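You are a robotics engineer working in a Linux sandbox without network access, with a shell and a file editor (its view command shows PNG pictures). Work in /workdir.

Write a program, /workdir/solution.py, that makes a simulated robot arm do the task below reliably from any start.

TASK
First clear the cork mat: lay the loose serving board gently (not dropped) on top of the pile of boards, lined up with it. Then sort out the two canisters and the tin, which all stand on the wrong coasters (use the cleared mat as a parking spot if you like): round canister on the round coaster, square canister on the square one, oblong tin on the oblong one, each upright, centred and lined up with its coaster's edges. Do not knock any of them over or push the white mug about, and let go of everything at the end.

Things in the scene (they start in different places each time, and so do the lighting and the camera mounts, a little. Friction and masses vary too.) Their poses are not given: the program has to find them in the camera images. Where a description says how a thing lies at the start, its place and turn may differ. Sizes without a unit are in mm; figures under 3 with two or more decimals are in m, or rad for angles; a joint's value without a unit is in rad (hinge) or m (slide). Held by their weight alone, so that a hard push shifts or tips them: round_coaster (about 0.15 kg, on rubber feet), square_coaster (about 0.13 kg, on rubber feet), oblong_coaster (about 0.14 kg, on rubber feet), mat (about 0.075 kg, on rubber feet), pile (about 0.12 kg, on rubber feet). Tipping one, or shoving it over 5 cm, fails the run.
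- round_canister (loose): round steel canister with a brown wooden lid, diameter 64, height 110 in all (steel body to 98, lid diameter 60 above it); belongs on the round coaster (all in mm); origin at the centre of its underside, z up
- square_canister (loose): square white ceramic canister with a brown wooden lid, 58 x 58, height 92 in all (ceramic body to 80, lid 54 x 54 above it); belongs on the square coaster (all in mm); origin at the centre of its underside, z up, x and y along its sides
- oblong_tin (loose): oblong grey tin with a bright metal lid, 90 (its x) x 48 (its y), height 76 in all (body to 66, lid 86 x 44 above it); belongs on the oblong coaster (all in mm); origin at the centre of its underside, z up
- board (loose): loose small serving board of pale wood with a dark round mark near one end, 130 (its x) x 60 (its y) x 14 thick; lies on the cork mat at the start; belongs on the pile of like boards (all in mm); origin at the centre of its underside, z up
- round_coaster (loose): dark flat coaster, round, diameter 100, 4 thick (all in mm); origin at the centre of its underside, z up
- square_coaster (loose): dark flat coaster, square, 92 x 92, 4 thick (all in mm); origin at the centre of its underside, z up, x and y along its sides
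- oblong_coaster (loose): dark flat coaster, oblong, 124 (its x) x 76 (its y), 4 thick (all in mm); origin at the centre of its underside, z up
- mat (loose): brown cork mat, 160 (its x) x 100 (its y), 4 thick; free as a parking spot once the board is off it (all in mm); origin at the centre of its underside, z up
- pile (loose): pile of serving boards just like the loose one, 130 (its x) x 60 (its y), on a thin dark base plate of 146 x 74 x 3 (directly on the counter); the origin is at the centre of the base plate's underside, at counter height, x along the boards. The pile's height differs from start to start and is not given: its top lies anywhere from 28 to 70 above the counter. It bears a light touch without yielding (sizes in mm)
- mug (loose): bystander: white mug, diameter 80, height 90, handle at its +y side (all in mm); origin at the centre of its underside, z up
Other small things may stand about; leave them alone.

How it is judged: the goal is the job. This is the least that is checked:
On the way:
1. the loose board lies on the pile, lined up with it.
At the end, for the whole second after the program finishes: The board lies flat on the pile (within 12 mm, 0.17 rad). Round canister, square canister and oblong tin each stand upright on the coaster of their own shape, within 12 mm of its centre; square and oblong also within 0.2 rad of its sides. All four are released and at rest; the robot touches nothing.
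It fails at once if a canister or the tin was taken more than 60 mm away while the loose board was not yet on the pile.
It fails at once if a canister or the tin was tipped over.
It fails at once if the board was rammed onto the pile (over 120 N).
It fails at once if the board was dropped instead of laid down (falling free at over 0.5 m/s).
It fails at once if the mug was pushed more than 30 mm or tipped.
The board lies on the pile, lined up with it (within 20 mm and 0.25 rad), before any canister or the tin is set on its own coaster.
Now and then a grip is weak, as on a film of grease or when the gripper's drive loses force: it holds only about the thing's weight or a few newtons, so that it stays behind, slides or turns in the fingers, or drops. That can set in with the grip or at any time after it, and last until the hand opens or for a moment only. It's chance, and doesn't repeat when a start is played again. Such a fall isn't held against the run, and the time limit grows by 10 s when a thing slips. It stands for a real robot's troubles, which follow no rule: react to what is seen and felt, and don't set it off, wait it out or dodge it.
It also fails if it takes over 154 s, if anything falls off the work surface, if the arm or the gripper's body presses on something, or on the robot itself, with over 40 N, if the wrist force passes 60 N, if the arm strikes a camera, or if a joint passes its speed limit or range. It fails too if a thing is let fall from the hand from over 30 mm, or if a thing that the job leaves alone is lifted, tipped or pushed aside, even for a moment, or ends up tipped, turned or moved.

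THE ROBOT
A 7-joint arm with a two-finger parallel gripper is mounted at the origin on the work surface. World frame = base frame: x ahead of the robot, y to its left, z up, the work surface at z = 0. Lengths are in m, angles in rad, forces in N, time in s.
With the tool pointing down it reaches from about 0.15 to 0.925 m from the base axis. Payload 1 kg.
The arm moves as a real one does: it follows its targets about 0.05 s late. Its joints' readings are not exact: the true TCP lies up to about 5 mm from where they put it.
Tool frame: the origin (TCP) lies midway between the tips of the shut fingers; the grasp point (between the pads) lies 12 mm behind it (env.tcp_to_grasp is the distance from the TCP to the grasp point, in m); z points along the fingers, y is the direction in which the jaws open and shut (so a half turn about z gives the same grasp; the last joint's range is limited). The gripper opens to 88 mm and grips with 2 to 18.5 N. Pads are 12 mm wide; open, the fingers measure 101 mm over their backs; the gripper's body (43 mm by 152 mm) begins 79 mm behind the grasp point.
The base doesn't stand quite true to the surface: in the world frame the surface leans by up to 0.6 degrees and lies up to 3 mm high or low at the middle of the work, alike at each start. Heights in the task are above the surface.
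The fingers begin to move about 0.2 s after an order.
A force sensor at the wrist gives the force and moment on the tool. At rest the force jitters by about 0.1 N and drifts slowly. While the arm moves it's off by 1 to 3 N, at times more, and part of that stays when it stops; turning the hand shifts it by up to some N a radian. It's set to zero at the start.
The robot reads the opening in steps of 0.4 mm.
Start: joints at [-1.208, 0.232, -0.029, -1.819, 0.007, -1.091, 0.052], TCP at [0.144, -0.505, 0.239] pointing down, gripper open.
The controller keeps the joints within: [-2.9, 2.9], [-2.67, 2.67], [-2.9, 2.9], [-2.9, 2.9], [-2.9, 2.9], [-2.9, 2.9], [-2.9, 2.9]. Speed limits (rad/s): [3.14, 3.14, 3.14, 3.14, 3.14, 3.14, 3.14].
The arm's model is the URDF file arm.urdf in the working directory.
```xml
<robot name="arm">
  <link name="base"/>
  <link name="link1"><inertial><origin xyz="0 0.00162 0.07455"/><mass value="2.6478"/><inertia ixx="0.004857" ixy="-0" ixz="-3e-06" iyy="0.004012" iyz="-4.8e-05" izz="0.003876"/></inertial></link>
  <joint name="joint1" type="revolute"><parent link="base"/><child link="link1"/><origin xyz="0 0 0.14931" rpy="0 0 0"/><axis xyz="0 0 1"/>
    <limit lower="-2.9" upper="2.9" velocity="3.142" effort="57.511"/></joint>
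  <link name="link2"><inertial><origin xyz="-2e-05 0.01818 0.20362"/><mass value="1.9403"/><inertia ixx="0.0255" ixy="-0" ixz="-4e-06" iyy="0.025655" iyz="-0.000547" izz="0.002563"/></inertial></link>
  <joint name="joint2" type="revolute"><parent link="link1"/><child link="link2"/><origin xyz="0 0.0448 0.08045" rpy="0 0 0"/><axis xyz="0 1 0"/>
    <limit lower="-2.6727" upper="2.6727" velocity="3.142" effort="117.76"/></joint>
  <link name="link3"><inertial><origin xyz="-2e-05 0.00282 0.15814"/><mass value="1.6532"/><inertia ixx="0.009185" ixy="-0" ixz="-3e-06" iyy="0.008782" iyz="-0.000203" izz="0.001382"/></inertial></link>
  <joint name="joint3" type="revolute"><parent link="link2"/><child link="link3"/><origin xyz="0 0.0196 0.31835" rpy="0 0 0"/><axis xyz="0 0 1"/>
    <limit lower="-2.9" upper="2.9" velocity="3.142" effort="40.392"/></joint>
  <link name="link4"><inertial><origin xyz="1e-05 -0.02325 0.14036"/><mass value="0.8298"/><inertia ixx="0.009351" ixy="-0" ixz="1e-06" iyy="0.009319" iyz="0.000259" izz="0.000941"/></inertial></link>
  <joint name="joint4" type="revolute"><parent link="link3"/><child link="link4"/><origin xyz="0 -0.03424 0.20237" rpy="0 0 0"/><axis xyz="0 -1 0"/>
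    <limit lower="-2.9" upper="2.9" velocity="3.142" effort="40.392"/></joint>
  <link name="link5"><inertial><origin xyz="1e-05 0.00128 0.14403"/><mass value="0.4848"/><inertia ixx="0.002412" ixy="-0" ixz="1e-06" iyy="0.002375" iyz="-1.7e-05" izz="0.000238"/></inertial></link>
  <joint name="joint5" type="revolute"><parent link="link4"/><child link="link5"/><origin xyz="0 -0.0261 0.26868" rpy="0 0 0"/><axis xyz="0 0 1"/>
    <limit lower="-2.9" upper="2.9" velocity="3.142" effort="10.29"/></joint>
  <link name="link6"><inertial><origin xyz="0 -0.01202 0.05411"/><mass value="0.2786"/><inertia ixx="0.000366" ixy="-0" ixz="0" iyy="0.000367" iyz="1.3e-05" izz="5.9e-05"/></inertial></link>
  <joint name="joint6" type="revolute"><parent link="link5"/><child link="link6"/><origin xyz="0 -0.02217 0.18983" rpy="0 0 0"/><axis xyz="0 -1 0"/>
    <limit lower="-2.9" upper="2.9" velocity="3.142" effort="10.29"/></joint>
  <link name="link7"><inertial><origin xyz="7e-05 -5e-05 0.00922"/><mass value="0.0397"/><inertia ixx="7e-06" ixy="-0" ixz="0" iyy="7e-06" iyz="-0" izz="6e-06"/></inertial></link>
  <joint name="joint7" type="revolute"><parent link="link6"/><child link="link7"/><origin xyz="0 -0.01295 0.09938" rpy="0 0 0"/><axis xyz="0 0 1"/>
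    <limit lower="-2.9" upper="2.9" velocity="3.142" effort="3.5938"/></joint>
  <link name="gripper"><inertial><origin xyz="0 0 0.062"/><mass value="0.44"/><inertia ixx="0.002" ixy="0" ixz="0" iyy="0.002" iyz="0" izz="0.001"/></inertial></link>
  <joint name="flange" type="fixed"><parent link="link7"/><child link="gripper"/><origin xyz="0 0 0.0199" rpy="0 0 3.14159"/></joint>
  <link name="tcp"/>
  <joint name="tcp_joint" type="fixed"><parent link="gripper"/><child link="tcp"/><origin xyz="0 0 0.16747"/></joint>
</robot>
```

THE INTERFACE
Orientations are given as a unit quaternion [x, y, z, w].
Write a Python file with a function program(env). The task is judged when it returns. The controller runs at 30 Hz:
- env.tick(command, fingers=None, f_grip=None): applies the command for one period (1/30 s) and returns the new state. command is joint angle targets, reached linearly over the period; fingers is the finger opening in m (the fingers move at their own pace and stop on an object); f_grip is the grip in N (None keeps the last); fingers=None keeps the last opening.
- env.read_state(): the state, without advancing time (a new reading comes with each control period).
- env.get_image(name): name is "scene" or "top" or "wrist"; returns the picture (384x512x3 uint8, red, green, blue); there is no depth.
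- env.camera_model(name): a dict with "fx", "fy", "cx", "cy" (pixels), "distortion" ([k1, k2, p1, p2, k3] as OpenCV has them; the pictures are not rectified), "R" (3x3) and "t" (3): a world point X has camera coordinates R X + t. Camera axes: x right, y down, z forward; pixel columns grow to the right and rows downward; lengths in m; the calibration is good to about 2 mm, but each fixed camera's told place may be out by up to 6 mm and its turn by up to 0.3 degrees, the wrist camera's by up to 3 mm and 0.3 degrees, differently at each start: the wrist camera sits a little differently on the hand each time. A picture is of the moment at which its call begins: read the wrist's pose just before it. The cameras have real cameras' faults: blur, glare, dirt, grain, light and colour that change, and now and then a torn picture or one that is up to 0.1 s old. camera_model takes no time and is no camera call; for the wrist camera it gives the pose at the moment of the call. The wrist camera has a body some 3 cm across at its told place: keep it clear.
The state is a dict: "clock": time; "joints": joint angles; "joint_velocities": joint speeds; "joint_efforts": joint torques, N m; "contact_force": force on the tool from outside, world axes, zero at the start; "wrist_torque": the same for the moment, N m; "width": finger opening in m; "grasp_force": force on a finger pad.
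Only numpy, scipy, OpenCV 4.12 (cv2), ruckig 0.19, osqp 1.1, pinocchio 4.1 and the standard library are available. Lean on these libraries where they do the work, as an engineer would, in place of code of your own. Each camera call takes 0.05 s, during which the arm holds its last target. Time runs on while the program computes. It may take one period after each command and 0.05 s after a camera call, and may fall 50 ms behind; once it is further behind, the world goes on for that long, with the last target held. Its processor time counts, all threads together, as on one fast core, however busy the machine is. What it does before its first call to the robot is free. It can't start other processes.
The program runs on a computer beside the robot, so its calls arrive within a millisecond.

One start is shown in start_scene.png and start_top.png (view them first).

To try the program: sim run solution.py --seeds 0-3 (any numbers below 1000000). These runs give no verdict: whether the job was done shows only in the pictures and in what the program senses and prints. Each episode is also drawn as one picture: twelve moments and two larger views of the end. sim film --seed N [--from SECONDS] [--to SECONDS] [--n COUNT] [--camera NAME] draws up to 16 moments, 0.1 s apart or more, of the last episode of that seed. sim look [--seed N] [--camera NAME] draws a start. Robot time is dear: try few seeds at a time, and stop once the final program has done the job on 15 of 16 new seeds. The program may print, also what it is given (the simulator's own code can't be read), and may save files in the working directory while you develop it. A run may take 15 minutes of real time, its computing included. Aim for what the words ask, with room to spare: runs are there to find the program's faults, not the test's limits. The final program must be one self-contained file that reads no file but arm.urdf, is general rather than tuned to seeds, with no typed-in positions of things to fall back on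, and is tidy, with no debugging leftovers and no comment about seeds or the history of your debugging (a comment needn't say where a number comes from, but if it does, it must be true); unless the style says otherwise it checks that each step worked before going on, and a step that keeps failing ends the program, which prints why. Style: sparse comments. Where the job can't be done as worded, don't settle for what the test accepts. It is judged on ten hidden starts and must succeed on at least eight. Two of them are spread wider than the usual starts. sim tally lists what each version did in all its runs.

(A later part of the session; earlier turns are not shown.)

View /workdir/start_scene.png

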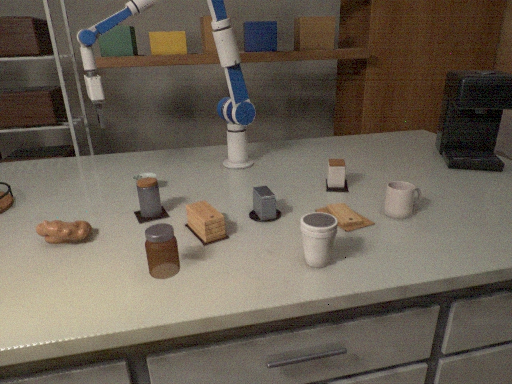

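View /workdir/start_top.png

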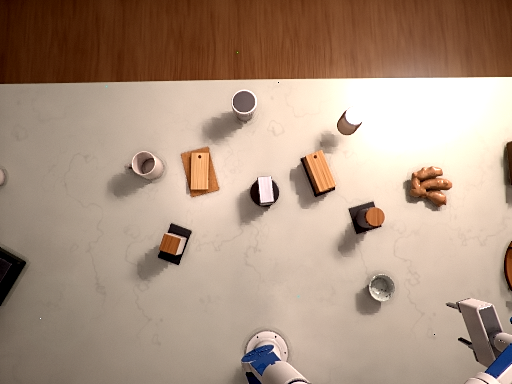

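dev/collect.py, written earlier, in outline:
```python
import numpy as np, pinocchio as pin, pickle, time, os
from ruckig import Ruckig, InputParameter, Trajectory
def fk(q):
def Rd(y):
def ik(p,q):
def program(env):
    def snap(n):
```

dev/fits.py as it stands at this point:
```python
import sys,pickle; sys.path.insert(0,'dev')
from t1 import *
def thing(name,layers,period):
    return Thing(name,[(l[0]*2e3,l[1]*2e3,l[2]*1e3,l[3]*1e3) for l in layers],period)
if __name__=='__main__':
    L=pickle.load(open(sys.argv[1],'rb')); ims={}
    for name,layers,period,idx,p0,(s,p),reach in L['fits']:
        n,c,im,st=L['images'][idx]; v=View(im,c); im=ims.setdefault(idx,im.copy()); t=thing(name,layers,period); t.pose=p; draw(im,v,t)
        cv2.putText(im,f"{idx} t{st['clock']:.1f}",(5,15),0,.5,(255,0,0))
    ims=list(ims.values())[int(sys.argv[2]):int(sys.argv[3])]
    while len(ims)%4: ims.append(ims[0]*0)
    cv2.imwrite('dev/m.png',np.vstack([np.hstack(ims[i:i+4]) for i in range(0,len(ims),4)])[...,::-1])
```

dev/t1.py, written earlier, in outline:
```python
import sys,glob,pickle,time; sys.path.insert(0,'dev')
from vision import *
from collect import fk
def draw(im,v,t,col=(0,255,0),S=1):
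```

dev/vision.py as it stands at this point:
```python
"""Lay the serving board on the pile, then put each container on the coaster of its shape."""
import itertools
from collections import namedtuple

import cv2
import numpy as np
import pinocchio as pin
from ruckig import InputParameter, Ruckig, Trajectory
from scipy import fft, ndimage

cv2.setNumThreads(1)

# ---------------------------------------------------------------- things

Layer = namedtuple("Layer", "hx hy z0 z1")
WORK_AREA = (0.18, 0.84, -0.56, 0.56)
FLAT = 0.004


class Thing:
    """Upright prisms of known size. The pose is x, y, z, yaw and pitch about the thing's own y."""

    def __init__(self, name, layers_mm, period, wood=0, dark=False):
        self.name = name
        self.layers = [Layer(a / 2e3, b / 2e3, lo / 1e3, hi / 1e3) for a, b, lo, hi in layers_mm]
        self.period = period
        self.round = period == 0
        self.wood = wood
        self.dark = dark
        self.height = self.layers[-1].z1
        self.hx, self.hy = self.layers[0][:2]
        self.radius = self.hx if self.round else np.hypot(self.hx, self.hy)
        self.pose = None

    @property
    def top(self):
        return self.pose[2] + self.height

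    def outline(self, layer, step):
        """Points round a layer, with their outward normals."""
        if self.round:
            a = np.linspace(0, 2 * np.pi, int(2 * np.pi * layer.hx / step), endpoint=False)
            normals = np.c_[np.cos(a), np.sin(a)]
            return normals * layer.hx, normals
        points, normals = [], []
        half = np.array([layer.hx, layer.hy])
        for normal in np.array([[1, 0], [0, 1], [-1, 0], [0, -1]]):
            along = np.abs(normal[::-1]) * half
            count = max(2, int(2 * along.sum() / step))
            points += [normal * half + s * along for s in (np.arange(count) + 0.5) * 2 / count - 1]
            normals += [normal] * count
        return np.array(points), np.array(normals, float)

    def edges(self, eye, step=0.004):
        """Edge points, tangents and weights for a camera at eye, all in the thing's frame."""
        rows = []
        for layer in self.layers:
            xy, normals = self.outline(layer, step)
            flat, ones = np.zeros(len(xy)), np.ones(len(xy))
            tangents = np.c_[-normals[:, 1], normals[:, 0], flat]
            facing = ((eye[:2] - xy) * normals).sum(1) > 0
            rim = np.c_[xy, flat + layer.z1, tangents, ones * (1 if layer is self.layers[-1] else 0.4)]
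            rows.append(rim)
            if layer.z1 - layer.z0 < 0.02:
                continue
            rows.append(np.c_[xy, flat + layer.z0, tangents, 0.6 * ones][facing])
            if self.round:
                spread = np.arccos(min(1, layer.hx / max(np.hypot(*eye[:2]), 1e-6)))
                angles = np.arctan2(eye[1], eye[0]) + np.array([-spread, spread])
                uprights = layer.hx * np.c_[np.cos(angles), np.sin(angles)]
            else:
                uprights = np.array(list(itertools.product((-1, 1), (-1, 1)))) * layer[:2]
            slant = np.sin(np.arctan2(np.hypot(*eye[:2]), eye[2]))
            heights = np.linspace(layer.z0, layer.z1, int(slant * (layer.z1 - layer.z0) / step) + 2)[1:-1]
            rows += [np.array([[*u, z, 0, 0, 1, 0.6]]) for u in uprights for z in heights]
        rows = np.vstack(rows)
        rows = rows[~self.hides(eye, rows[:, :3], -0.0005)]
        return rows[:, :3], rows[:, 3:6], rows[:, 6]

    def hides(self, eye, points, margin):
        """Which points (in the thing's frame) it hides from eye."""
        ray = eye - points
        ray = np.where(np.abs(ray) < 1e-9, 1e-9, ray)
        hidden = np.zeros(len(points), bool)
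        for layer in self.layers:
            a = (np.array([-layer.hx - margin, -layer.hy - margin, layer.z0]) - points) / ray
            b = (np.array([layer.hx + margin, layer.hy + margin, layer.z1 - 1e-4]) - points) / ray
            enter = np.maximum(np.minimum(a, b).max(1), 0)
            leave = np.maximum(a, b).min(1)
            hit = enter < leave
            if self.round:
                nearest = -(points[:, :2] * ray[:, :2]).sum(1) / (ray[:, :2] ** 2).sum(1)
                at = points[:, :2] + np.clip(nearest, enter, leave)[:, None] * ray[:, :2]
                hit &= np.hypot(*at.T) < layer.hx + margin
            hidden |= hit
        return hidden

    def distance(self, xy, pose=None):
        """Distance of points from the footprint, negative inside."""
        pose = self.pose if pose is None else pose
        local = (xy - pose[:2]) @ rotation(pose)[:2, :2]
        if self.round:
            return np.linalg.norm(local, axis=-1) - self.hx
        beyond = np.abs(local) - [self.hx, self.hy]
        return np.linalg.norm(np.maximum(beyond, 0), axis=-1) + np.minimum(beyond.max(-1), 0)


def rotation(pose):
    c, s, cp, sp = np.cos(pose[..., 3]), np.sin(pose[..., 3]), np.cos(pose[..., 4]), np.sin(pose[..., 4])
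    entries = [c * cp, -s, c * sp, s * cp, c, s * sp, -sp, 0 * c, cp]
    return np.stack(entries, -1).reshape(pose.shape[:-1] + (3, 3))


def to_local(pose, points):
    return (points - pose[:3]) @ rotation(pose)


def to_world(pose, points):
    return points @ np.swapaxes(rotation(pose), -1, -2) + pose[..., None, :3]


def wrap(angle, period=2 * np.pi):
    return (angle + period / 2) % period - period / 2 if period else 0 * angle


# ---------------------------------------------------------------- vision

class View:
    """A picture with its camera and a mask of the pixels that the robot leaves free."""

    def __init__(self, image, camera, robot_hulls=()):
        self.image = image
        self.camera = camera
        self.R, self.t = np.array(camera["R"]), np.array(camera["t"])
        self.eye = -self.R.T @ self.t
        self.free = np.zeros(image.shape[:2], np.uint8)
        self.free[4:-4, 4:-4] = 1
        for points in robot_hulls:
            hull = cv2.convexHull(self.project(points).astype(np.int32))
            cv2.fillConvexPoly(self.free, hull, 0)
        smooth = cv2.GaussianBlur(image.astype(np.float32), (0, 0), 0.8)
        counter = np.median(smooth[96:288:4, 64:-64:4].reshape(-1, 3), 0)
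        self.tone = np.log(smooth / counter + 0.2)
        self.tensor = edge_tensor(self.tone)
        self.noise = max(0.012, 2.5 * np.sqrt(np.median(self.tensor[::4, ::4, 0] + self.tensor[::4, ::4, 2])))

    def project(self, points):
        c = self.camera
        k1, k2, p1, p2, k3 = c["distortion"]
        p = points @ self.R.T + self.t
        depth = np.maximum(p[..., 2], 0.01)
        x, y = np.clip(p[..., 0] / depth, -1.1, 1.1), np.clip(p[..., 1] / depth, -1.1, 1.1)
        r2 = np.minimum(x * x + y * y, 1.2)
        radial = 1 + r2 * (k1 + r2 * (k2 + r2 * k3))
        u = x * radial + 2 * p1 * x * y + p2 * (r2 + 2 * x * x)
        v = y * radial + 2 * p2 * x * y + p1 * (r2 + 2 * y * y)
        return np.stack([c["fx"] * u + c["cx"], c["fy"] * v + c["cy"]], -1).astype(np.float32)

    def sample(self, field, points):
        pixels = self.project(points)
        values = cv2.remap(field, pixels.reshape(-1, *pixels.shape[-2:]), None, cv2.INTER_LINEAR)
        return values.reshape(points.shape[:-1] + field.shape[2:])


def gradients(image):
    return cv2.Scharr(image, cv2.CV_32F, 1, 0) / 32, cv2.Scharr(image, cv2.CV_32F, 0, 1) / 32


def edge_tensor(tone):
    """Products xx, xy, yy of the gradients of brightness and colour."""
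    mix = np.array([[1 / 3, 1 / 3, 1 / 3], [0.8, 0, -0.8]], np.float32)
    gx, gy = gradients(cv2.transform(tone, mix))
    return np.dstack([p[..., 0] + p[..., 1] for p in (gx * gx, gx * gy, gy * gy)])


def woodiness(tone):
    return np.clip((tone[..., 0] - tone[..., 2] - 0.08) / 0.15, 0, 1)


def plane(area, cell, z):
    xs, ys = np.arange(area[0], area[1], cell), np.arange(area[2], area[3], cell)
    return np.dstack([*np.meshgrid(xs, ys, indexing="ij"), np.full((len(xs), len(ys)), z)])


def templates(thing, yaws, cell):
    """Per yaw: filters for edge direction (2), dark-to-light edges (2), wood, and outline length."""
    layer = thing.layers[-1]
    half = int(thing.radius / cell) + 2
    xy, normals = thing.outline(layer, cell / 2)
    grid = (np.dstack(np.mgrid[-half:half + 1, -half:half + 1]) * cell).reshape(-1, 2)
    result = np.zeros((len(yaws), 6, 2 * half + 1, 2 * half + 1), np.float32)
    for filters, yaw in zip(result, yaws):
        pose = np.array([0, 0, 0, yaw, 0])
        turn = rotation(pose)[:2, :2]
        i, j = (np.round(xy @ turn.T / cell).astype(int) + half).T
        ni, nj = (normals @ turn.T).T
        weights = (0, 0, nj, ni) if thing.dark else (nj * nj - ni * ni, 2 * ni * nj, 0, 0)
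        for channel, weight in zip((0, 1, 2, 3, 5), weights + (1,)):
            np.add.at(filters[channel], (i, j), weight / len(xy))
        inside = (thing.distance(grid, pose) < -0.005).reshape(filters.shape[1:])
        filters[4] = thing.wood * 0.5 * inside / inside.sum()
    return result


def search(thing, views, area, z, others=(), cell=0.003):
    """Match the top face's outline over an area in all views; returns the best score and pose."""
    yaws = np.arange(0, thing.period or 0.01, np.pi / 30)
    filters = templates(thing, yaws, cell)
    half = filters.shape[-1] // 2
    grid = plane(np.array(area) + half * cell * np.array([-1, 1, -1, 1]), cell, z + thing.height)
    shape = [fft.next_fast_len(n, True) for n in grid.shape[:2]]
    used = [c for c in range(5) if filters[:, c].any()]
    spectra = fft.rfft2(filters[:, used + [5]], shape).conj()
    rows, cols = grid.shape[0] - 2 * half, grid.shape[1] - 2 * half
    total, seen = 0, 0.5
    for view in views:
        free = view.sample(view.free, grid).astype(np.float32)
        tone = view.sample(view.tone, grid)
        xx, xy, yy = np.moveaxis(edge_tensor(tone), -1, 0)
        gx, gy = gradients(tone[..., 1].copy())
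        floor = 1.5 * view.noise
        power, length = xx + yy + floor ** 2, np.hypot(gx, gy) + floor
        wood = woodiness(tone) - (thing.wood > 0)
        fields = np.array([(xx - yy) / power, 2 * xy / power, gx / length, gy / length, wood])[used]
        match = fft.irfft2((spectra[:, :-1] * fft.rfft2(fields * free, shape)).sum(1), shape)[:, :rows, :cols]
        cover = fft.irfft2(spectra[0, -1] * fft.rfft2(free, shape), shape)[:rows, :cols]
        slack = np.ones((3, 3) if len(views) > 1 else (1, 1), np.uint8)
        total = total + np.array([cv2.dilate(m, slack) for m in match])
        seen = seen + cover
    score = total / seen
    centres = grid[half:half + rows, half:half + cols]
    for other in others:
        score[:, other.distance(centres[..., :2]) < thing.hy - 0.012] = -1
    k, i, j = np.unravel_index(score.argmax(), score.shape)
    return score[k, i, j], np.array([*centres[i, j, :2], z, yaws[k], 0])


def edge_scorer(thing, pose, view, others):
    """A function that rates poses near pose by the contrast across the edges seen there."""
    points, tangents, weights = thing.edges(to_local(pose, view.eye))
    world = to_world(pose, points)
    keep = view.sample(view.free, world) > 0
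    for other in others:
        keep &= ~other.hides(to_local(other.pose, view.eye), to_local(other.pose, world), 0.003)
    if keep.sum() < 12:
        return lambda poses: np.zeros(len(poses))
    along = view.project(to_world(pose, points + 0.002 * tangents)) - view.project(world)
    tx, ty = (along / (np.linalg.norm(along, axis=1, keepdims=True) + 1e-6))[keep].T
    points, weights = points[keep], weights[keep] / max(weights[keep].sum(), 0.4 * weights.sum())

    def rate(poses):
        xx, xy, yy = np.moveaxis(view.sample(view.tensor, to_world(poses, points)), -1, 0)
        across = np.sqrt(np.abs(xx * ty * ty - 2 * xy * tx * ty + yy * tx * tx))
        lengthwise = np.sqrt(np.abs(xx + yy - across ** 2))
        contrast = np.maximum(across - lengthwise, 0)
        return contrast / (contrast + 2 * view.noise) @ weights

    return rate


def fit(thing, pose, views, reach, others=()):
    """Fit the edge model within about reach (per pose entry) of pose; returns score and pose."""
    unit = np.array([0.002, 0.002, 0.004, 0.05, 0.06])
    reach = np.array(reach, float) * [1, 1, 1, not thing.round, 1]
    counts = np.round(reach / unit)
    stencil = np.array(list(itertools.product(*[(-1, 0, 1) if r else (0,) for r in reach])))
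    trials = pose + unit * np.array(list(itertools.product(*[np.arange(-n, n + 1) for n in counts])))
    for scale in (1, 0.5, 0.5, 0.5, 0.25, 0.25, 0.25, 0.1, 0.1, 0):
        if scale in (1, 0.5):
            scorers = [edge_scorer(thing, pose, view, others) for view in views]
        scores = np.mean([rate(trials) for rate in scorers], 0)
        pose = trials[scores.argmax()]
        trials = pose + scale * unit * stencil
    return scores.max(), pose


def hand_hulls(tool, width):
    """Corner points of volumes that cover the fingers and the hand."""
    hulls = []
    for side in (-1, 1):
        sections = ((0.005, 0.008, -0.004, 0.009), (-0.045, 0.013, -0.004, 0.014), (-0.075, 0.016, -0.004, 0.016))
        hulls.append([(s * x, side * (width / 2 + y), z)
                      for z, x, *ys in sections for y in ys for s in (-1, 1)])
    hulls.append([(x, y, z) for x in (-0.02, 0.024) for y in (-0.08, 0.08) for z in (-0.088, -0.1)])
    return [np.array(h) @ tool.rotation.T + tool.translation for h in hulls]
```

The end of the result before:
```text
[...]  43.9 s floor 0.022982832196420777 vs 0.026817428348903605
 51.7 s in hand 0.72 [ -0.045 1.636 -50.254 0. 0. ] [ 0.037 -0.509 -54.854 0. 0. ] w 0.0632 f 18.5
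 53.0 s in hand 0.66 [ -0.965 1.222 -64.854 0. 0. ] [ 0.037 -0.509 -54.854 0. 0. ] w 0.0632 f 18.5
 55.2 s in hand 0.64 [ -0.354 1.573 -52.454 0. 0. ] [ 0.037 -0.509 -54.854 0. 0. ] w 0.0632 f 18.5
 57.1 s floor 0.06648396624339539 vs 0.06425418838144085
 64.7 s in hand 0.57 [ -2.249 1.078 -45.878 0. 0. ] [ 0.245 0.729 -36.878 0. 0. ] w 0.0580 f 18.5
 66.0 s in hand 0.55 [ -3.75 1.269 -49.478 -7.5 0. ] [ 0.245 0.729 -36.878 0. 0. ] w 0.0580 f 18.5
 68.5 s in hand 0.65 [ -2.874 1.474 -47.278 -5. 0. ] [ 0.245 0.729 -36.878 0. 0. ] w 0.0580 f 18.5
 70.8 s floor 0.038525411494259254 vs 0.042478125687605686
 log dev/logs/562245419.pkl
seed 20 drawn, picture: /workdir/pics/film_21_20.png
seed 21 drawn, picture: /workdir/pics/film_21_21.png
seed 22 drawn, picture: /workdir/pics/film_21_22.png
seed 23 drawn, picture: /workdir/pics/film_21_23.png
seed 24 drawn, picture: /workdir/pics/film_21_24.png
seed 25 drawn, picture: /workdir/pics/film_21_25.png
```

```bash
cd /workdir; cat > dev/trace.py <<'E'
import sys,pickle; sys.path.insert(0,'dev')
from collect import *
np.set_printoptions(precision=3,suppress=True,linewidth=200)
L=pickle.load(open(sys.argv[1],'rb'))
for q,f,s in L['ticks']:
    if float(sys.argv[2])<s['clock']<float(sys.argv[3]): print(f"{s['clock']:.2f}",fk(s['joints']).translation,s['contact_force'].round(2),s['wrist_torque'],f"{s['width']:.4f} {s['grasp_force']:.1f}")
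E
python3 dev/trace.py dev/logs/513080506.pkl 59 61.3;python3 dev/trace.py dev/logs/513080506.pkl 23.1 28.5 | awk 'NR%3==0'; sim film --seed 22 --from 59.8 --to 61.4 --n 12
```

```text
59.01 [0.542 0.212 0.114] [ 0.4  -0.6   1.35] [ 0.01  -0.007 -0.005] 0.0880 0.0
59.04 [0.541 0.212 0.107] [ 0.01 -1.11  1.72] [ 0.012 -0.001 -0.003] 0.0880 0.0
59.08 [0.541 0.212 0.1  ] [0.25 0.36 0.94] [-0.002 -0.014 -0.007] 0.0880 0.0
59.11 [0.541 0.212 0.093] [-0.05  0.64  0.84] [ 0.007 -0.008 -0.002] 0.0880 0.0
59.14 [0.541 0.212 0.087] [-0.71  0.32 -0.18] [ 0.008 -0.011 -0.014] 0.0880 0.0
59.17 [0.541 0.212 0.08 ] [-0.36 -0.51 -0.37] [ 0.002 -0.006 -0.003] 0.0880 0.0
59.21 [0.541 0.211 0.074] [-0.21 -0.33  0.63] [ 0.003 -0.004 -0.013] 0.0880 0.0
59.24 [0.54  0.211 0.068] [-0.35 -0.51  0.33] [ 0.003  0.001 -0.009] 0.0880 0.0
59.27 [0.54  0.211 0.064] [-0.75 -0.69 -0.42] [ 0.002 -0.005 -0.011] 0.0880 0.0
59.31 [0.54  0.211 0.059] [-0.15 -0.51 -0.48] [-0.003 -0.005 -0.011] 0.0880 0.0
59.34 [0.54  0.211 0.056] [ 0.46  0.39 -0.56] [ 0.01  -0.007 -0.005] 0.0880 0.0
59.38 [0.54  0.211 0.054] [-0.18  0.04 -0.3 ] [-0.002 -0.009 -0.003] 0.0880 0.0
59.41 [0.54  0.211 0.052] [-0.19 -0.21 -0.48] [ 0.014 -0.012 -0.007] 0.0880 0.0
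59.44 [0.54  0.211 0.051] [ 0.09  0.2  -0.15] [ 0.003 -0.004 -0.003] 0.0880 0.0
59.48 [0.541 0.212 0.05 ] [ 0.25  0.15 -0.11] [ 0.003 -0.004 -0.008] 0.0880 0.0
59.51 [0.541 0.212 0.05 ] [0.21 0.05 0.01] [ 0.005 -0.009 -0.009] 0.0880 0.0
59.54 [0.541 0.212 0.05 ] [0.4  0.03 0.26] [ 0.011 -0.014 -0.006] 0.0880 0.0
59.58 [0.541 0.212 0.05 ] [0.34 0.01 0.16] [ 0.01  -0.003  0.   ] 0.0880 0.0
59.61 [0.541 0.212 0.05 ] [ 0.36 -0.02  0.18] [ 0.005 -0.006 -0.012] 0.0880 0.0
59.64 [0.541 0.212 0.05 ] [0.37 0.02 0.23] [ 0.008 -0.012 -0.002] 0.0880 0.0
59.67 [0.541 0.212 0.05 ] [ 0.29 -0.04  0.21] [ 0.005 -0.009 -0.005] 0.0880 0.0
59.71 [0.541 0.212 0.05 ] [0.32 0.05 0.18] [ 0.013 -0.015 -0.013] 0.0880 0.0
59.74 [0.541 0.212 0.05 ] [ 0.23 -0.06  0.18] [ 0.01  -0.009 -0.006] 0.0860 0.0
59.77 [0.541 0.212 0.05 ] [0.32 0.03 0.12] [ 0.006 -0.009 -0.009] 0.0816 0.0
59.81 [0.541 0.211 0.05 ] [ 0.98 -2.56 -0.07] [-0.341 -0.108  0.027] 0.0764 0.9
59.84 [0.541 0.211 0.05 ] [ 0.89 -1.59  0.77] [-0.28  -0.071  0.013] 0.0708 0.8
59.88 [0.541 0.211 0.05 ] [ 0.77 -1.46  0.77] [-0.307 -0.107 -0.001] 0.0648 0.9
59.91 [0.541 0.211 0.05 ] [ 0.81 -2.11  0.8 ] [-0.394 -0.093  0.003] 0.0588 1.1
59.94 [0.541 0.211 0.05 ] [ 0.53 -0.31  1.15] [-0.21  -0.088  0.007] 0.0580 18.5
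59.98 [0.541 0.211 0.05 ] [ 0.6  -0.67  1.45] [-0.252 -0.103  0.003] 0.0580 18.5
60.01 [0.541 0.211 0.05 ] [ 0.47 -0.62  1.37] [-0.2   -0.084  0.009] 0.0580 18.5
60.04 [0.541 0.211 0.05 ] [ 0.42 -0.32  1.52] [-0.168 -0.076  0.01 ] 0.0580 18.5
60.23 [0.541 0.211 0.05 ] [ 0.43 -0.32  1.34] [-0.132 -0.067  0.006] 0.0580 18.5
60.26 [0.541 0.211 0.05 ] [ 0.51 -0.42  1.38] [-0.125 -0.06   0.006] 0.0580 18.5
60.29 [0.541 0.211 0.05 ] [ 0.51 -0.48 -0.09] [-0.153 -0.07  -0.001] 0.0580 18.5
60.33 [0.541 0.211 0.05 ] [ 1.11 -0.41 -3.01] [-0.048 -0.151 -0.01 ] 0.0580 18.5
60.36 [0.54  0.211 0.05 ] [ 1.29 -0.43 -3.05] [-0.01  -0.146 -0.01 ] 0.0580 18.5
60.39 [0.54  0.211 0.051] [ 1.17 -0.8  -3.16] [-0.03  -0.116 -0.005] 0.0580 18.5
60.42 [0.539 0.211 0.053] [ 0.3  -1.02 -3.3 ] [-0.005 -0.072 -0.01 ] 0.0580 18.5
60.46 [0.538 0.211 0.056] [ 0.51 -0.49 -3.27] [-0.007 -0.021  0.003] 0.0580 18.5
60.49 [0.538 0.211 0.059] [ 0.31 -0.33 -3.46] [ 0.001 -0.002 -0.005] 0.0580 18.5
60.52 [0.538 0.211 0.063] [ 0.53  0.29 -2.99] [-0.03  -0.01  -0.009] 0.0580 18.5
60.56 [0.538 0.211 0.069] [ 1.33 -0.19 -2.37] [-0.063  0.007 -0.011] 0.0580 18.5
60.59 [0.539 0.211 0.074] [ 0.54 -0.68 -2.85] [-0.079 -0.014 -0.01 ] 0.0580 18.5
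60.62 [0.539 0.211 0.081] [ 0.05 -0.63 -3.4 ] [-0.094 -0.025 -0.007] 0.0576 18.5
60.66 [0.539 0.211 0.088] [-0.92 -0.57 -0.32] [-0.192 -0.026 -0.015] 0.0552 2.8
60.69 [0.539 0.211 0.095] [-0.01 -0.1  -3.28] [-0.072 -0.03  -0.012] 0.0536 18.5
60.73 [0.539 0.211 0.103] [0.05 0.14 0.64] [-0.005 -0.006 -0.008] 0.0464 0.0
60.76 [0.54  0.212 0.112] [-0.83  0.67  1.47] [ 0.005  0.    -0.011] 0.0340 0.0
60.79 [0.54  0.212 0.121] [-0.15 -0.01  0.33] [ 0.006 -0.015 -0.012] 0.0216 0.0
60.83 [0.541 0.212 0.129] [ 0.34 -0.06 -0.19] [-0.004 -0.012 -0.009] 0.0108 0.0
60.86 [0.541 0.212 0.137] [ 0.1   0.31 -0.54] [ 0.014 -0.01  -0.019] 0.0056 0.0
60.89 [0.541 0.213 0.144] [-0.07  0.09  1.06] [-0.003 -0.003 -0.016] 0.0028 0.0
60.92 [0.541 0.213 0.151] [0.58 0.   0.87] [ 0.    -0.012 -0.007] 0.0012 0.0
60.96 [0.541 0.213 0.157] [-0.01 -1.3   0.29] [ 0.002 -0.008 -0.015] 0.0008 0.0
60.99 [0.541 0.213 0.162] [-0.16 -1.62  0.08] [-0.002 -0.008 -0.012] 0.0004 0.0
61.02 [0.541 0.213 0.166] [-0.32 -0.74  0.26] [ 0.001 -0.     0.001] 0.0004 0.0
61.06 [0.541 0.213 0.17 ] [-0.38 -0.08  0.64] [-0.004  0.001 -0.003] 0.0004 0.0
61.09 [0.541 0.213 0.173] [-0.26  0.2   0.97] [ 0.003 -0.005  0.   ] 0.0004 0.0
61.12 [0.541 0.213 0.175] [-0.1   0.17  1.14] [ 0.014 -0.007 -0.006] 0.0004 0.0
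61.16 [0.541 0.212 0.176] [ 0.04 -0.17  0.61] [ 0.001 -0.002 -0.002] 0.0004 0.0
61.19 [0.541 0.212 0.177] [ 0.26 -0.28  0.26] [ 0.001 -0.008 -0.011] 0.0004 0.0
61.23 [0.541 0.212 0.177] [ 0.39 -0.1   0.07] [ 0.002 -0.009 -0.008] 0.0004 0.0
61.26 [0.541 0.212 0.177] [ 0.31 -0.08 -0.04] [ 0.007 -0.003 -0.005] 0.0004 0.0
23.18 [0.691 0.074 0.046] [ 0.18 -0.14 -0.07] [ 0.082 -0.053  0.   ] 0.0580 18.5
23.43 [0.691 0.074 0.046] [ 0.33 -0.1  -0.43] [ 0.081 -0.068  0.003] 0.0580 18.5
23.52 [0.69  0.074 0.047] [-0.19 -0.36 -5.77] [ 0.001  0.004 -0.009] 0.0580 18.5
23.62 [0.688 0.073 0.054] [-1.12 -0.06 -5.83] [0.004 0.013 0.002] 0.0580 18.5
23.73 [0.688 0.074 0.069] [-0.09 -0.84 -6.41] [ 0.003 -0.006 -0.008] 0.0580 18.5
23.82 [0.69  0.074 0.091] [-0.68 -0.09 -4.59] [-0.003 -0.03  -0.006] 0.0580 18.5
23.93 [0.69  0.074 0.116] [ 0.33 -0.75 -4.03] [-0.007 -0.009 -0.008] 0.0580 18.5
24.02 [0.691 0.074 0.14 ] [-0.43 -1.83 -3.35] [-0.002 -0.009 -0.002] 0.0580 18.5
24.12 [0.691 0.074 0.159] [-0.48 -0.42 -4.25] [ 0.003 -0.013 -0.007] 0.0580 18.5
24.23 [0.691 0.074 0.171] [ 0.25 -0.23 -4.4 ] [-0.003 -0.013 -0.008] 0.0580 18.5
24.32 [0.691 0.074 0.176] [ 0.49  0.04 -4.71] [-0.005 -0.016 -0.004] 0.0580 18.5
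24.57 [0.691 0.074 0.177] [ 0.02  0.   -5.1 ] [-0.003 -0.014 -0.003] 0.0580 18.5
24.68 [0.691 0.074 0.177] [ 0.25 -0.15 -5.01] [ 0.007 -0.032 -0.002] 0.0580 18.5
24.77 [0.689 0.075 0.177] [ 0.08 -0.73 -4.97] [-0.07  -0.095 -0.001] 0.0580 18.5
24.88 [0.68  0.082 0.176] [ 0.65 -0.34 -4.08] [-0.047 -0.071 -0.005] 0.0580 18.5
24.98 [0.667 0.093 0.176] [ 0.93 -0.8  -4.68] [-0.049 -0.06  -0.013] 0.0580 18.5
25.07 [0.65  0.108 0.177] [-0.88  0.93 -4.36] [-0.033 -0.038 -0.012] 0.0580 18.5
25.18 [0.631 0.124 0.177] [ 0.64  0.49 -4.33] [-0.003 -0.007 -0.008] 0.0580 18.5
25.27 [0.612 0.141 0.177] [ 0.58 -1.57 -5.18] [-0.003 -0.012 -0.012] 0.0580 18.5
25.38 [0.593 0.157 0.177] [-0.03  0.78 -4.27] [ 0.007 -0.006  0.002] 0.0580 18.5
25.48 [0.574 0.173 0.177] [ 0.51  1.4  -3.84] [ 0.036  0.021 -0.005] 0.0580 18.5
25.57 [0.559 0.186 0.177] [ 0.08  0.71 -4.98] [ 0.049  0.047 -0.009] 0.0580 18.5
25.68 [0.55  0.195 0.177] [-0.69  0.26 -6.03] [ 0.05   0.041 -0.006] 0.0580 18.5
25.77 [0.544 0.199 0.177] [-0.24  0.42 -5.04] [ 0.052  0.04  -0.004] 0.0580 18.5
25.88 [0.543 0.2   0.177] [ 0.26 -0.   -5.06] [ 0.026 -0.004 -0.01 ] 0.0580 18.5
25.98 [0.543 0.2   0.177] [ 0.2  -0.22 -4.83] [-0.005 -0.002 -0.014] 0.0580 18.5
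26.23 [0.543 0.2   0.177] [ 0.21 -0.11 -4.69] [-0.006 -0.002 -0.012] 0.0580 18.5
26.32 [0.544 0.201 0.175] [ 0.75  0.46 -4.51] [ 0.007 -0.009 -0.008] 0.0580 18.5
26.43 [0.544 0.201 0.167] [ 0.68 -0.33 -4.89] [-0.003 -0.011 -0.004] 0.0580 18.5
26.52 [0.544 0.201 0.151] [ 0.49  0.04 -4.93] [-0.002 -0.    -0.01 ] 0.0580 18.5
26.62 [0.544 0.201 0.131] [ 1.03 -0.54 -5.44] [ 0.    -0.015  0.   ] 0.0580 18.5
26.73 [0.543 0.201 0.107] [ 1.85  0.27 -5.33] [ 0.007 -0.016 -0.01 ] 0.0580 18.5
26.82 [0.542 0.201 0.084] [ 1.02 -0.9  -5.14] [-0.001 -0.014 -0.011] 0.0580 18.5
26.93 [0.542 0.201 0.067] [-0.32  0.05 -5.59] [-0.002 -0.009 -0.004] 0.0580 18.5
27.02 [0.542 0.201 0.057] [-0.26  0.19 -5.24] [ 0.01  -0.021 -0.004] 0.0580 18.5
27.12 [0.543 0.201 0.053] [ 0.12 -0.19 -5.38] [-0.002 -0.012  0.004] 0.0580 18.5
27.23 [0.543 0.201 0.053] [ 0.08 -0.16 -5.16] [ 0.002 -0.    -0.002] 0.0580 18.5
27.32 [0.543 0.201 0.053] [ 0.09 -0.07 -4.91] [-0.007 -0.    -0.002] 0.0580 18.5
27.43 [0.544 0.201 0.052] [ 0.26 -0.18 -4.71] [ 0.004 -0.026 -0.006] 0.0580 18.5
27.52 [0.544 0.201 0.051] [ 0.52 -0.31 -4.84] [-0.002 -0.01  -0.009] 0.0580 18.5
27.62 [0.543 0.201 0.048] [ 0.17 -0.19 -5.06] [-0.008 -0.01  -0.009] 0.0580 18.5
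27.73 [0.543 0.201 0.046] [ 0.48 -0.15 -5.27] [ 0.004 -0.007 -0.008] 0.0580 18.5
27.82 [0.543 0.201 0.044] [ 0.11 -0.09 -5.28] [ 0.004 -0.013 -0.003] 0.0580 18.5
27.93 [0.543 0.201 0.044] [-0.94  0.06  0.51] [-0.086  0.214 -0.033] 0.0580 18.5
28.02 [0.543 0.201 0.044] [-0.67  0.1  -0.71] [-0.06   0.128 -0.024] 0.0580 18.5
28.12 [0.543 0.201 0.044] [0.05 0.13 0.54] [ 0.003 -0.013 -0.003] 0.0600 0.0
28.23 [0.543 0.201 0.044] [-0.04 -0.08  0.16] [ 0.001  0.002 -0.005] 0.0752 0.0
28.32 [0.543 0.201 0.044] [ 0.17 -0.19  0.14] [-0.002 -0.014 -0.009] 0.0864 0.0
28.43 [0.543 0.201 0.044] [ 0.11 -0.17  0.02] [ 0.002 -0.006 -0.004] 0.0876 0.0
picture: /workdir/pics/part_0_22.png
```

View /workdir/pics/part_0_22.png

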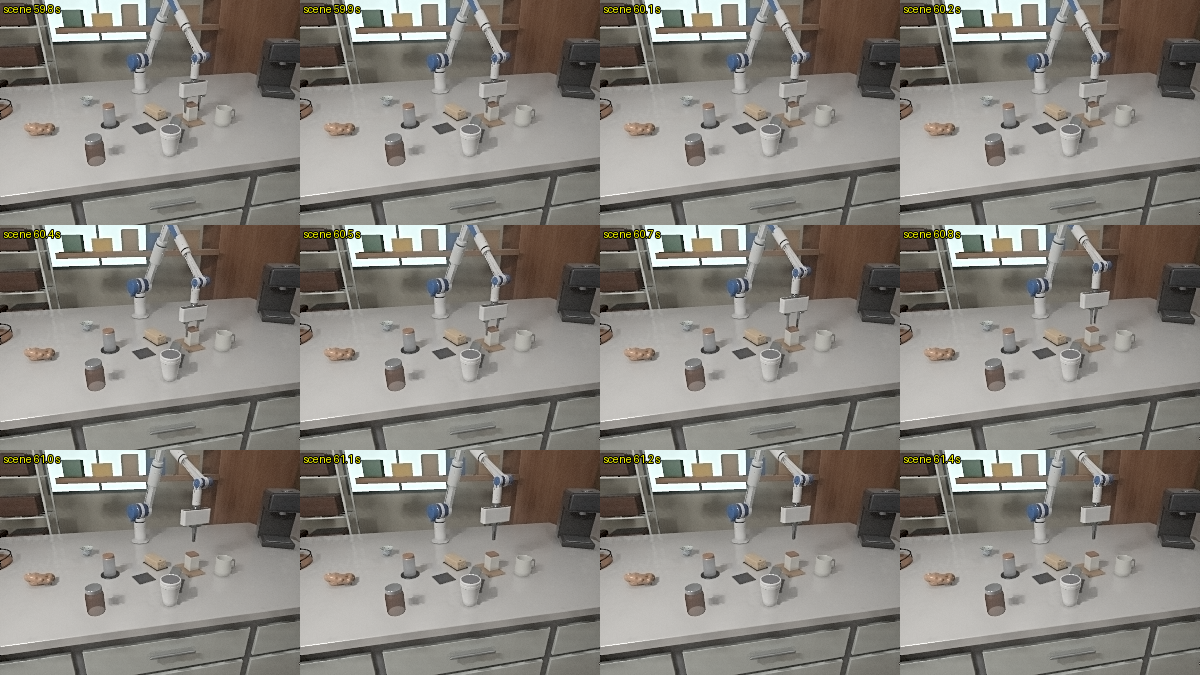

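```bash
cd /workdir; cat > dev/t2.py <<'E'
import sys,pickle,glob; sys.path.insert(0,'dev')
from fits import *
def band(v): 
    return cv2.GaussianBlur(v.tone,(0,0),1.5)-cv2.GaussianBlur(v.tone,(0,0),5)
for fn in sorted(glob.glob('dev/logs/*')):
    L=pickle.load(open(fn,'rb')); H=[f for f in L['fits'] if f[6][0]==0.006]
    line=''
    for k in range(0,len(H),3):
        name,layers,period,idx,p0,_,_=H[k]; t=thing(name,layers,period)
        V=[View(L['images'][h[3]][2],L['images'][h[3]][1]) for h in H[k:k+3]]
        g=plane((-.07,.07,-.04,.04),.001,t.height).reshape(-1,3); g=g[t.distance(g[:,:2],np.zeros(5))<-.001]
        w=to_world(p0,g); w=w[V[0].sample(V[0].free,w)>0]
        B=[band(v) for v in V]; a=V[0].sample(B[0],w).ravel()
        c=lambda b,ww: np.corrcoef(a,V[0].sample(b,ww).ravel())[0,1]
        line+=f"{name[:3]} {c(B[1],w):.2f} {c(B[2],w):.2f} (sim {c(B[1],w+[0,0,.003]):.2f} {c(B[1],w+[0,0,.01]):.2f}) | "
    print(line)
    # loads while carrying
    T=L['ticks']; tt=np.array([s['clock'] for _,_,s in T]); F=np.array([s['contact_force'] for _,_,s in T]); M=np.array([s['wrist_torque'] for _,_,s in T])
    line='     '
    for k in range(0,len(H),3):
        t0,t1,t2=[L['images'][h[3]][3]['clock'] for h in H[k:k+3]]; m=(tt>=t1)&(tt<=t2); f=np.convolve(F[m,2],np.ones(4)/4,'valid')
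        line+=f"W {F[m,2][0]-F[(tt>t0-.6)&(tt<t0-.4),2].mean():.1f} dfz {(f-F[m,2][0]).max():.1f} df {np.linalg.norm(F[m]-F[m][0],axis=1).max():.1f} dM {np.linalg.norm(M[m,:2]-M[m,:2][0],axis=1).max():.2f} | "
    print(line)
E
python3 dev/t2.py
cat > dev/t3.py <<'E'
import sys,pickle,glob; sys.path.insert(0,'dev')
from t1 import *
ims=[]
for fn in sorted(glob.glob('dev/data/*')):
    top,sc,W=load(fn); g=plane((.15,.9,-.6,.6),.0025,0)
    base=top.sample(top.image,g).copy()
    for v,col in [(top,(255,0,0))]+[(w,(0,255,0)) for w in W]:
        s=cv2.GaussianBlur(v.tone,(0,0),.8).mean(2); d=np.abs(s-cv2.GaussianBlur(s,(0,0),2))
        thr=max(.035 if v is top else .02,8*np.median(d)); m=((d>thr)&(v.free>0)).astype(np.uint8)
        base[v.sample(m,g)>0]=col
    ims.append(base[::-1,::-1])
cv2.imwrite('dev/m.png',np.vstack([np.hstack(ims[i:i+3]) for i in range(0,12,3)])[...,::-1])
E
python3 dev/t3.py
```

View /workdir/dev/m.png

```text
boa 0.55 0.44 (sim 0.34 -0.01) | squ 0.97 0.92 (sim 0.46 -0.08) | tin 0.75 0.51 (sim 0.44 -0.07) | rou 0.99 0.85 (sim 0.29 0.01) | squ 0.66 0.76 (sim 0.27 0.09) | 
     W -0.7 dfz 0.9 df 2.1 dM 0.05 | W -5.1 dfz 0.7 df 2.0 dM 0.09 | W -2.5 dfz 1.2 df 2.0 dM 0.07 | W -3.0 dfz 1.0 df 2.0 dM 0.09 | W -5.0 dfz 0.8 df 1.9 dM 0.13 | 
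boa 0.79 0.66 (sim 0.73 0.33) | squ 0.97 0.82 (sim 0.42 0.09) | tin 0.82 0.20 (sim 0.27 0.05) | rou 0.98 0.80 (sim 0.30 0.10) | squ 0.96 0.91 (sim 0.29 0.01) | 
     W -0.9 dfz 1.5 df 2.3 dM 0.05 | W -3.2 dfz 0.8 df 2.5 dM 0.09 | W -3.7 dfz 0.7 df 2.4 dM 0.08 | W -4.4 dfz 0.9 df 1.9 dM 0.10 | W -3.0 dfz 0.8 df 2.4 dM 0.07 | 
boa 0.59 0.38 (sim 0.41 0.03) | squ 0.96 0.85 (sim 0.45 -0.08) | tin 0.23 0.10 (sim -0.15 -0.12) | rou 0.91 0.87 (sim 0.08 0.05) | squ 0.89 0.50 (sim 0.48 -0.04) | 
     W -0.9 dfz 0.7 df 1.9 dM 0.04 | W -4.8 dfz 1.0 df 1.8 dM 0.09 | W -2.6 dfz 0.9 df 2.4 dM 0.06 | W -4.9 dfz 1.2 df 2.2 dM 0.14 | W -4.2 dfz 0.6 df 1.9 dM 0.10 | 
boa 0.58 0.40 (sim 0.44 0.03) | squ 0.97 0.90 (sim 0.46 -0.06) | tin 0.47 0.41 (sim 0.05 -0.13) | rou 0.98 0.92 (sim 0.35 0.04) | squ 0.94 0.92 (sim 0.32 -0.19) | 
     W -1.6 dfz 1.1 df 2.2 dM 0.05 | W -5.1 dfz 0.7 df 1.8 dM 0.11 | W -3.1 dfz 1.2 df 2.4 dM 0.06 | W -3.3 dfz 0.6 df 2.1 dM 0.07 | W -5.5 dfz 0.7 df 1.7 dM 0.12 | 
boa 0.57 0.40 (sim 0.40 0.06) | squ 0.97 0.65 (sim 0.08 -0.07) | tin 0.73 0.62 (sim -0.04 -0.07) | rou 0.94 0.93 (sim -0.05 0.01) | squ 0.94 0.89 (sim 0.36 -0.13) | 
     W -1.3 dfz 0.7 df 1.9 dM 0.04 | W -2.7 dfz 1.0 df 1.8 dM 0.07 | W -2.6 dfz 0.9 df 1.9 dM 0.07 | W -3.4 dfz 0.9 df 1.9 dM 0.09 | W -2.7 dfz 1.0 df 1.8 dM 0.07 | 
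boa 0.57 0.54 (sim 0.43 0.04) | squ 0.94 0.77 (sim 0.20 -0.03) | tin 0.74 0.59 (sim -0.03 -0.10) | rou 0.96 0.94 (sim 0.03 0.08) | squ 0.21 0.19 (sim -0.04 -0.00) | 
     W -1.3 dfz 0.6 df 2.2 dM 0.05 | W -5.1 dfz 0.9 df 2.3 dM 0.10 | W -3.2 dfz 1.2 df 2.2 dM 0.06 | W -5.2 dfz 1.2 df 2.0 dM 0.11 | W -0.1 dfz 0.5 df 1.9 dM 0.03 | 
boa 0.81 0.61 (sim 0.71 0.29) | squ 0.97 0.94 (sim 0.16 -0.04) | tin 0.82 0.79 (sim 0.30 0.07) | rou 0.98 0.90 (sim 0.23 0.07) | squ 0.98 0.92 (sim 0.22 -0.05) | 
     W -1.5 dfz 1.4 df 2.4 dM 0.05 | W -4.2 dfz 0.7 df 2.1 dM 0.08 | W -3.8 dfz 0.7 df 1.9 dM 0.08 | W -2.5 dfz 1.1 df 2.1 dM 0.07 | W -4.4 dfz 0.5 df 1.9 dM 0.09 | 
boa 0.83 0.73 (sim 0.76 0.40) | squ 0.97 0.76 (sim 0.54 -0.05) | tin 0.83 0.49 (sim 0.35 -0.06) | rou 0.97 0.81 (sim 0.39 0.04) | squ 0.96 0.86 (sim 0.56 -0.12) | 
     W -1.3 dfz 1.2 df 1.7 dM 0.04 | W -3.1 dfz 0.7 df 2.1 dM 0.07 | W -4.3 dfz 0.9 df 2.2 dM 0.09 | W -3.4 dfz 0.7 df 1.9 dM 0.08 | W -3.3 dfz 0.8 df 2.2 dM 0.08 |
```

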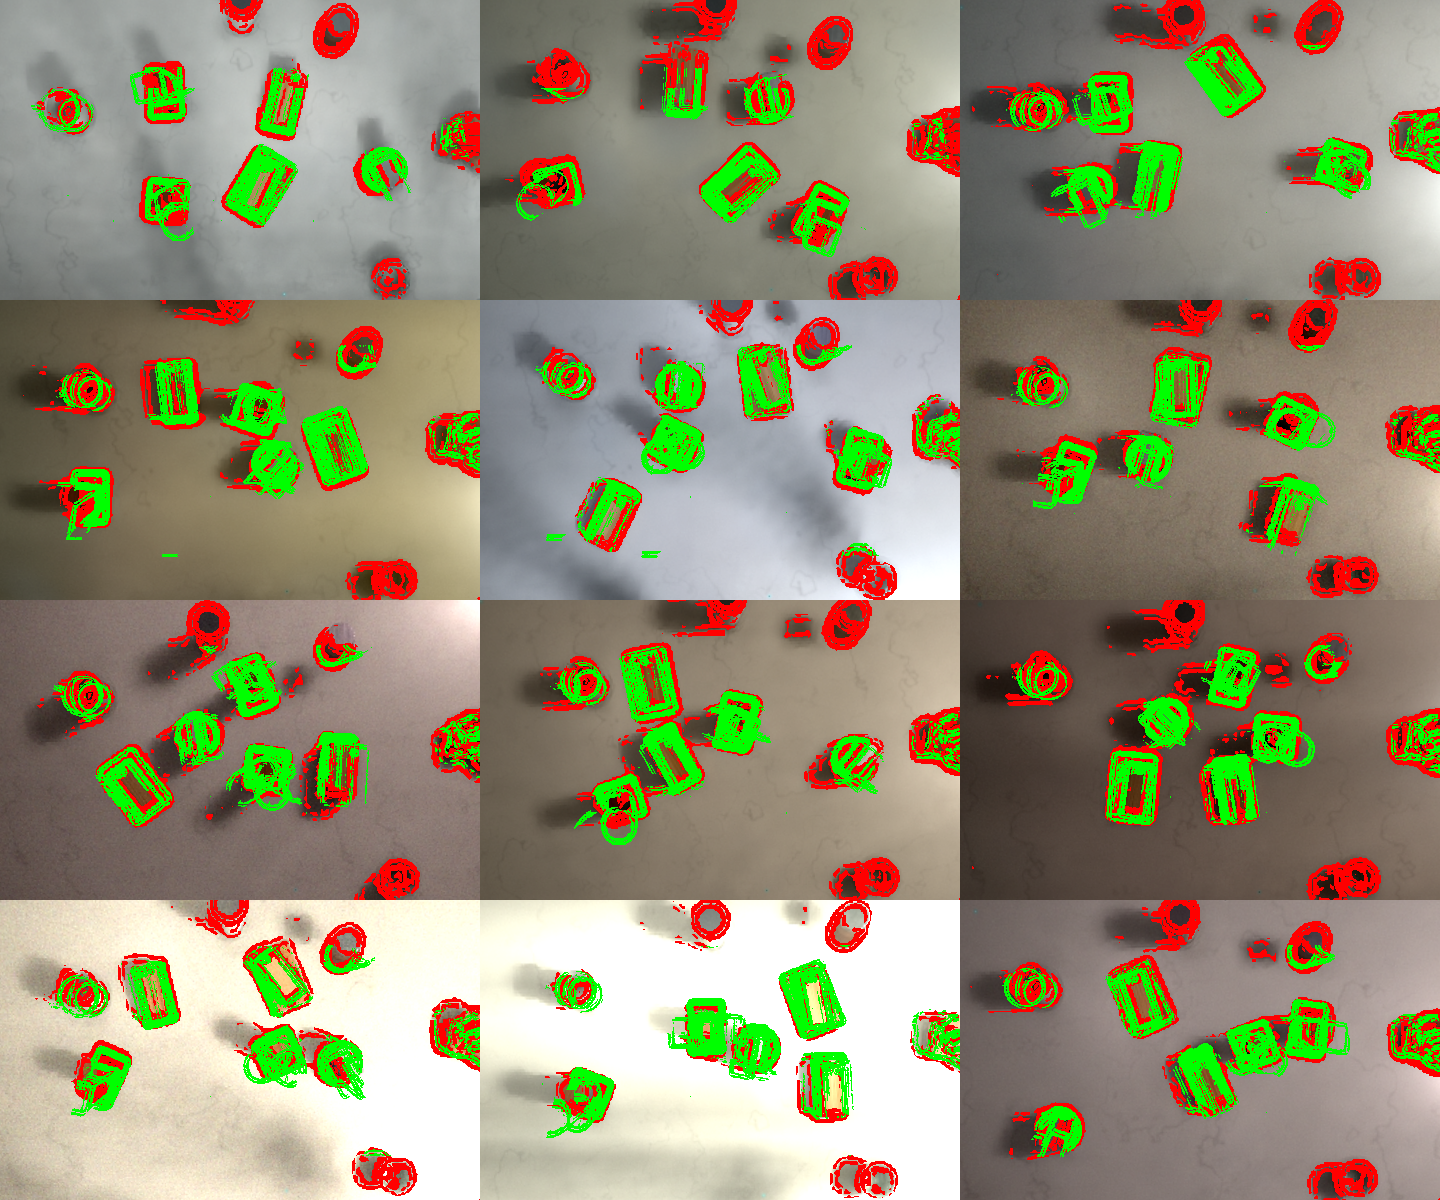

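```bash
cd /workdir; python3 - <<'E'
s=open('dev/vision.py').read()
s=s.replace("floor = 1.5 * view.noise","floor = max(1.5 * view.noise, P['floor'])").replace("(contrast + 2 * view.noise)","(contrast + max(2 * view.noise, P['sat']))")
s=s.replace("smooth = cv2.GaussianBlur(image.astype","smooth = cv2.GaussianBlur(cv2.medianBlur(image,P['med']).astype").replace("FLAT = 0.004","FLAT = 0.004\nP=dict(floor=0,sat=0,med=1)")
open('dev/vision_x.py','w').write(s)
E
cat > dev/t4.py <<'E'
import sys,pickle,glob; sys.path.insert(0,'dev')
from vision_x import *
from collect import fk
np.set_printoptions(precision=1,suppress=True,linewidth=200)
C=[]
for fn in sorted(glob.glob('dev/logs/*')):
    L=pickle.load(open(fn,'rb'))
    for name,layers,period,idx,p0,(s,p),reach in L['fits']:
        if reach[0]==.004: C.append((name,layers,period,L['images'][idx],p0,fn,idx))
if '513080506' : C=[c for c in C if not('513080506' in c[5] and c[3][3]['clock']>66)]
R={}
for cfg in [(0,0,1),(.05,.08,1),(.05,.08,5),(.03,.06,5),(.05,.08,7),(.08,.15,5)]:
    P.update(zip(('floor','sat','med'),cfg)); out=[]; rng=np.random.default_rng(0)
    for name,layers,period,(n,c,im,st),p0,fn,idx in C:
        dark='coaster' in name or name=='mat'
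        t=Thing(name,[(l[0]*2e3,l[1]*2e3,l[2]*1e3,l[3]*1e3) for l in layers],period,-1 if name=='tin' else 0 if 'coaster' in name else 1,dark)
        v=View(im,c,hand_hulls(fk(st['joints']),st['width']))
        z=p0[2] if name=='board' else 0 if dark or name=='pile' else .004
        f,s=search(t,[v],(p0[0]-.025,p0[0]+.025,p0[1]-.025,p0[1]+.025),z,cell=.002)
        sc,p=fit(t,s,[v],(.004,.004,.008,.05,0)); out.append(np.r_[p[:4],f,sc,np.hypot(*(p-s)[:2]),p[2]-z])
    R[cfg]=np.array(out)
med=np.median([r[:,:2] for r in R.values()],0); names=np.array([c[0] for c in C])
for cfg,r in R.items():
    print(cfg); e=np.linalg.norm(r[:,:2]-med,axis=1)*1e3
    for n in sorted(set(names)):
        m=names==n; print(f"   {n:16} dev {e[m].max():.1f} search-fit {r[m,6].max()*1e3:.1f} dz {r[m,7].mean()*1e3:.1f}+-{r[m,7].std()*1e3:.1f} found {r[m,4].min():.2f} fit {r[m,5].min():.2f}")
E
OMP_NUM_THREADS=1 python3 dev/t4.py
```

```text
(0, 0, 1)
   board            dev 0.8 search-fit 1.7 dz 1.1+-2.0 found 0.56 fit 0.72
   mat              dev 1.2 search-fit 4.5 dz 4.0+-2.8 found 0.35 fit 0.73
   oblong coaster   dev 0.3 search-fit 1.2 dz 2.7+-2.0 found 0.56 fit 0.86
   pile             dev 0.4 search-fit 1.6 dz 4.9+-2.9 found 0.50 fit 0.73
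   round canister   dev 0.6 search-fit 2.0 dz 3.8+-1.2 found 0.59 fit 0.75
   round coaster    dev 0.3 search-fit 1.3 dz 4.0+-1.3 found 0.62 fit 0.87
   square canister  dev 8.9 search-fit 5.7 dz 3.2+-4.6 found 0.39 fit 0.56
   square coaster   dev 0.0 search-fit 1.6 dz 1.7+-2.1 found 0.59 fit 0.87
   tin              dev 1.3 search-fit 3.8 dz 1.1+-2.5 found 0.49 fit 0.71
(0.05, 0.08, 1)
   board            dev 1.0 search-fit 1.6 dz 1.4+-1.8 found 0.48 fit 0.45
   mat              dev 1.0 search-fit 4.7 dz 4.2+-2.5 found 0.29 fit 0.48
   oblong coaster   dev 0.1 search-fit 1.1 dz 2.7+-2.0 found 0.49 fit 0.66
   pile             dev 0.3 search-fit 1.6 dz 4.8+-3.1 found 0.42 fit 0.47
   round canister   dev 0.8 search-fit 2.2 dz 4.1+-1.4 found 0.56 fit 0.54
   round coaster    dev 0.3 search-fit 1.3 dz 4.0+-1.3 found 0.55 fit 0.67
   square canister  dev 14.8 search-fit 4.4 dz 4.6+-5.3 found 0.32 fit 0.34
   square coaster   dev 0.0 search-fit 1.6 dz 1.7+-2.2 found 0.53 fit 0.67
   tin              dev 0.8 search-fit 2.5 dz 1.8+-2.6 found 0.43 fit 0.49
(0.05, 0.08, 5)
   board            dev 0.2 search-fit 1.4 dz 0.5+-2.1 found 0.47 fit 0.43
   mat              dev 0.3 search-fit 3.9 dz 4.9+-3.1 found 0.30 fit 0.47
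   oblong coaster   dev 0.1 search-fit 1.1 dz 2.4+-1.9 found 0.50 fit 0.65
   pile             dev 0.1 search-fit 1.8 dz 4.3+-3.1 found 0.41 fit 0.43
   round canister   dev 0.2 search-fit 1.8 dz 3.8+-1.7 found 0.57 fit 0.54
   round coaster    dev 0.0 search-fit 1.3 dz 4.2+-1.2 found 0.55 fit 0.67
   square canister  dev 4.4 search-fit 5.3 dz 4.4+-5.3 found 0.30 fit 0.27
   square coaster   dev 0.0 search-fit 1.6 dz 1.6+-2.2 found 0.53 fit 0.65
   tin              dev 0.8 search-fit 2.2 dz 1.9+-3.3 found 0.42 fit 0.42
(0.03, 0.06, 5)
   board            dev 0.1 search-fit 1.5 dz 0.5+-2.0 found 0.53 fit 0.50
   mat              dev 0.3 search-fit 4.5 dz 4.7+-2.8 found 0.35 fit 0.54
   oblong coaster   dev 0.2 search-fit 1.2 dz 2.4+-1.9 found 0.54 fit 0.71
   pile             dev 0.2 search-fit 1.8 dz 4.3+-3.2 found 0.48 fit 0.50
   round canister   dev 0.1 search-fit 1.8 dz 3.8+-1.7 found 0.58 fit 0.60
   round coaster    dev 0.0 search-fit 1.3 dz 4.2+-1.2 found 0.59 fit 0.73
   square canister  dev 5.4 search-fit 5.2 dz 4.0+-5.6 found 0.37 fit 0.30
   square coaster   dev 0.0 search-fit 1.6 dz 1.5+-2.2 found 0.57 fit 0.71
   tin              dev 1.3 search-fit 2.5 dz 1.4+-2.9 found 0.45 fit 0.48
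(0.05, 0.08, 7)
   board            dev 0.2 search-fit 1.4 dz 0.3+-1.9 found 0.46 fit 0.42
   mat              dev 1.6 search-fit 2.4 dz 6.0+-2.0 found 0.32 fit 0.46
   oblong coaster   dev 0.3 search-fit 1.1 dz 2.3+-1.9 found 0.50 fit 0.64
   pile             dev 0.8 search-fit 2.0 dz 4.7+-3.2 found 0.39 fit 0.41
   round canister   dev 0.2 search-fit 1.8 dz 3.5+-1.7 found 0.57 fit 0.53
   round coaster    dev 0.1 search-fit 1.3 dz 4.3+-1.2 found 0.55 fit 0.67
   square canister  dev 18.2 search-fit 6.2 dz 4.6+-6.8 found 0.29 fit 0.25
   square coaster   dev 0.2 search-fit 1.6 dz 1.5+-2.2 found 0.54 fit 0.64
   tin              dev 2.1 search-fit 3.0 dz 2.7+-3.6 found 0.39 fit 0.38
(0.08, 0.15, 5)
   board            dev 0.2 search-fit 1.6 dz 0.7+-2.4 found 0.38 fit 0.29
   mat              dev 0.3 search-fit 3.9 dz 5.1+-3.0 found 0.25 fit 0.33
   oblong coaster   dev 0.2 search-fit 1.1 dz 2.6+-1.9 found 0.45 fit 0.50
   pile             dev 0.3 search-fit 1.8 dz 4.5+-3.1 found 0.31 fit 0.29
   round canister   dev 0.4 search-fit 1.8 dz 4.0+-1.8 found 0.53 fit 0.39
   round coaster    dev 0.0 search-fit 1.3 dz 4.2+-1.2 found 0.50 fit 0.52
   square canister  dev 18.9 search-fit 4.3 dz 5.4+-5.6 found 0.26 fit 0.18
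   square coaster   dev 0.0 search-fit 1.6 dz 1.7+-2.1 found 0.49 fit 0.51
   tin              dev 2.2 search-fit 2.2 dz 2.7+-3.0 found 0.36 fit 0.31
```

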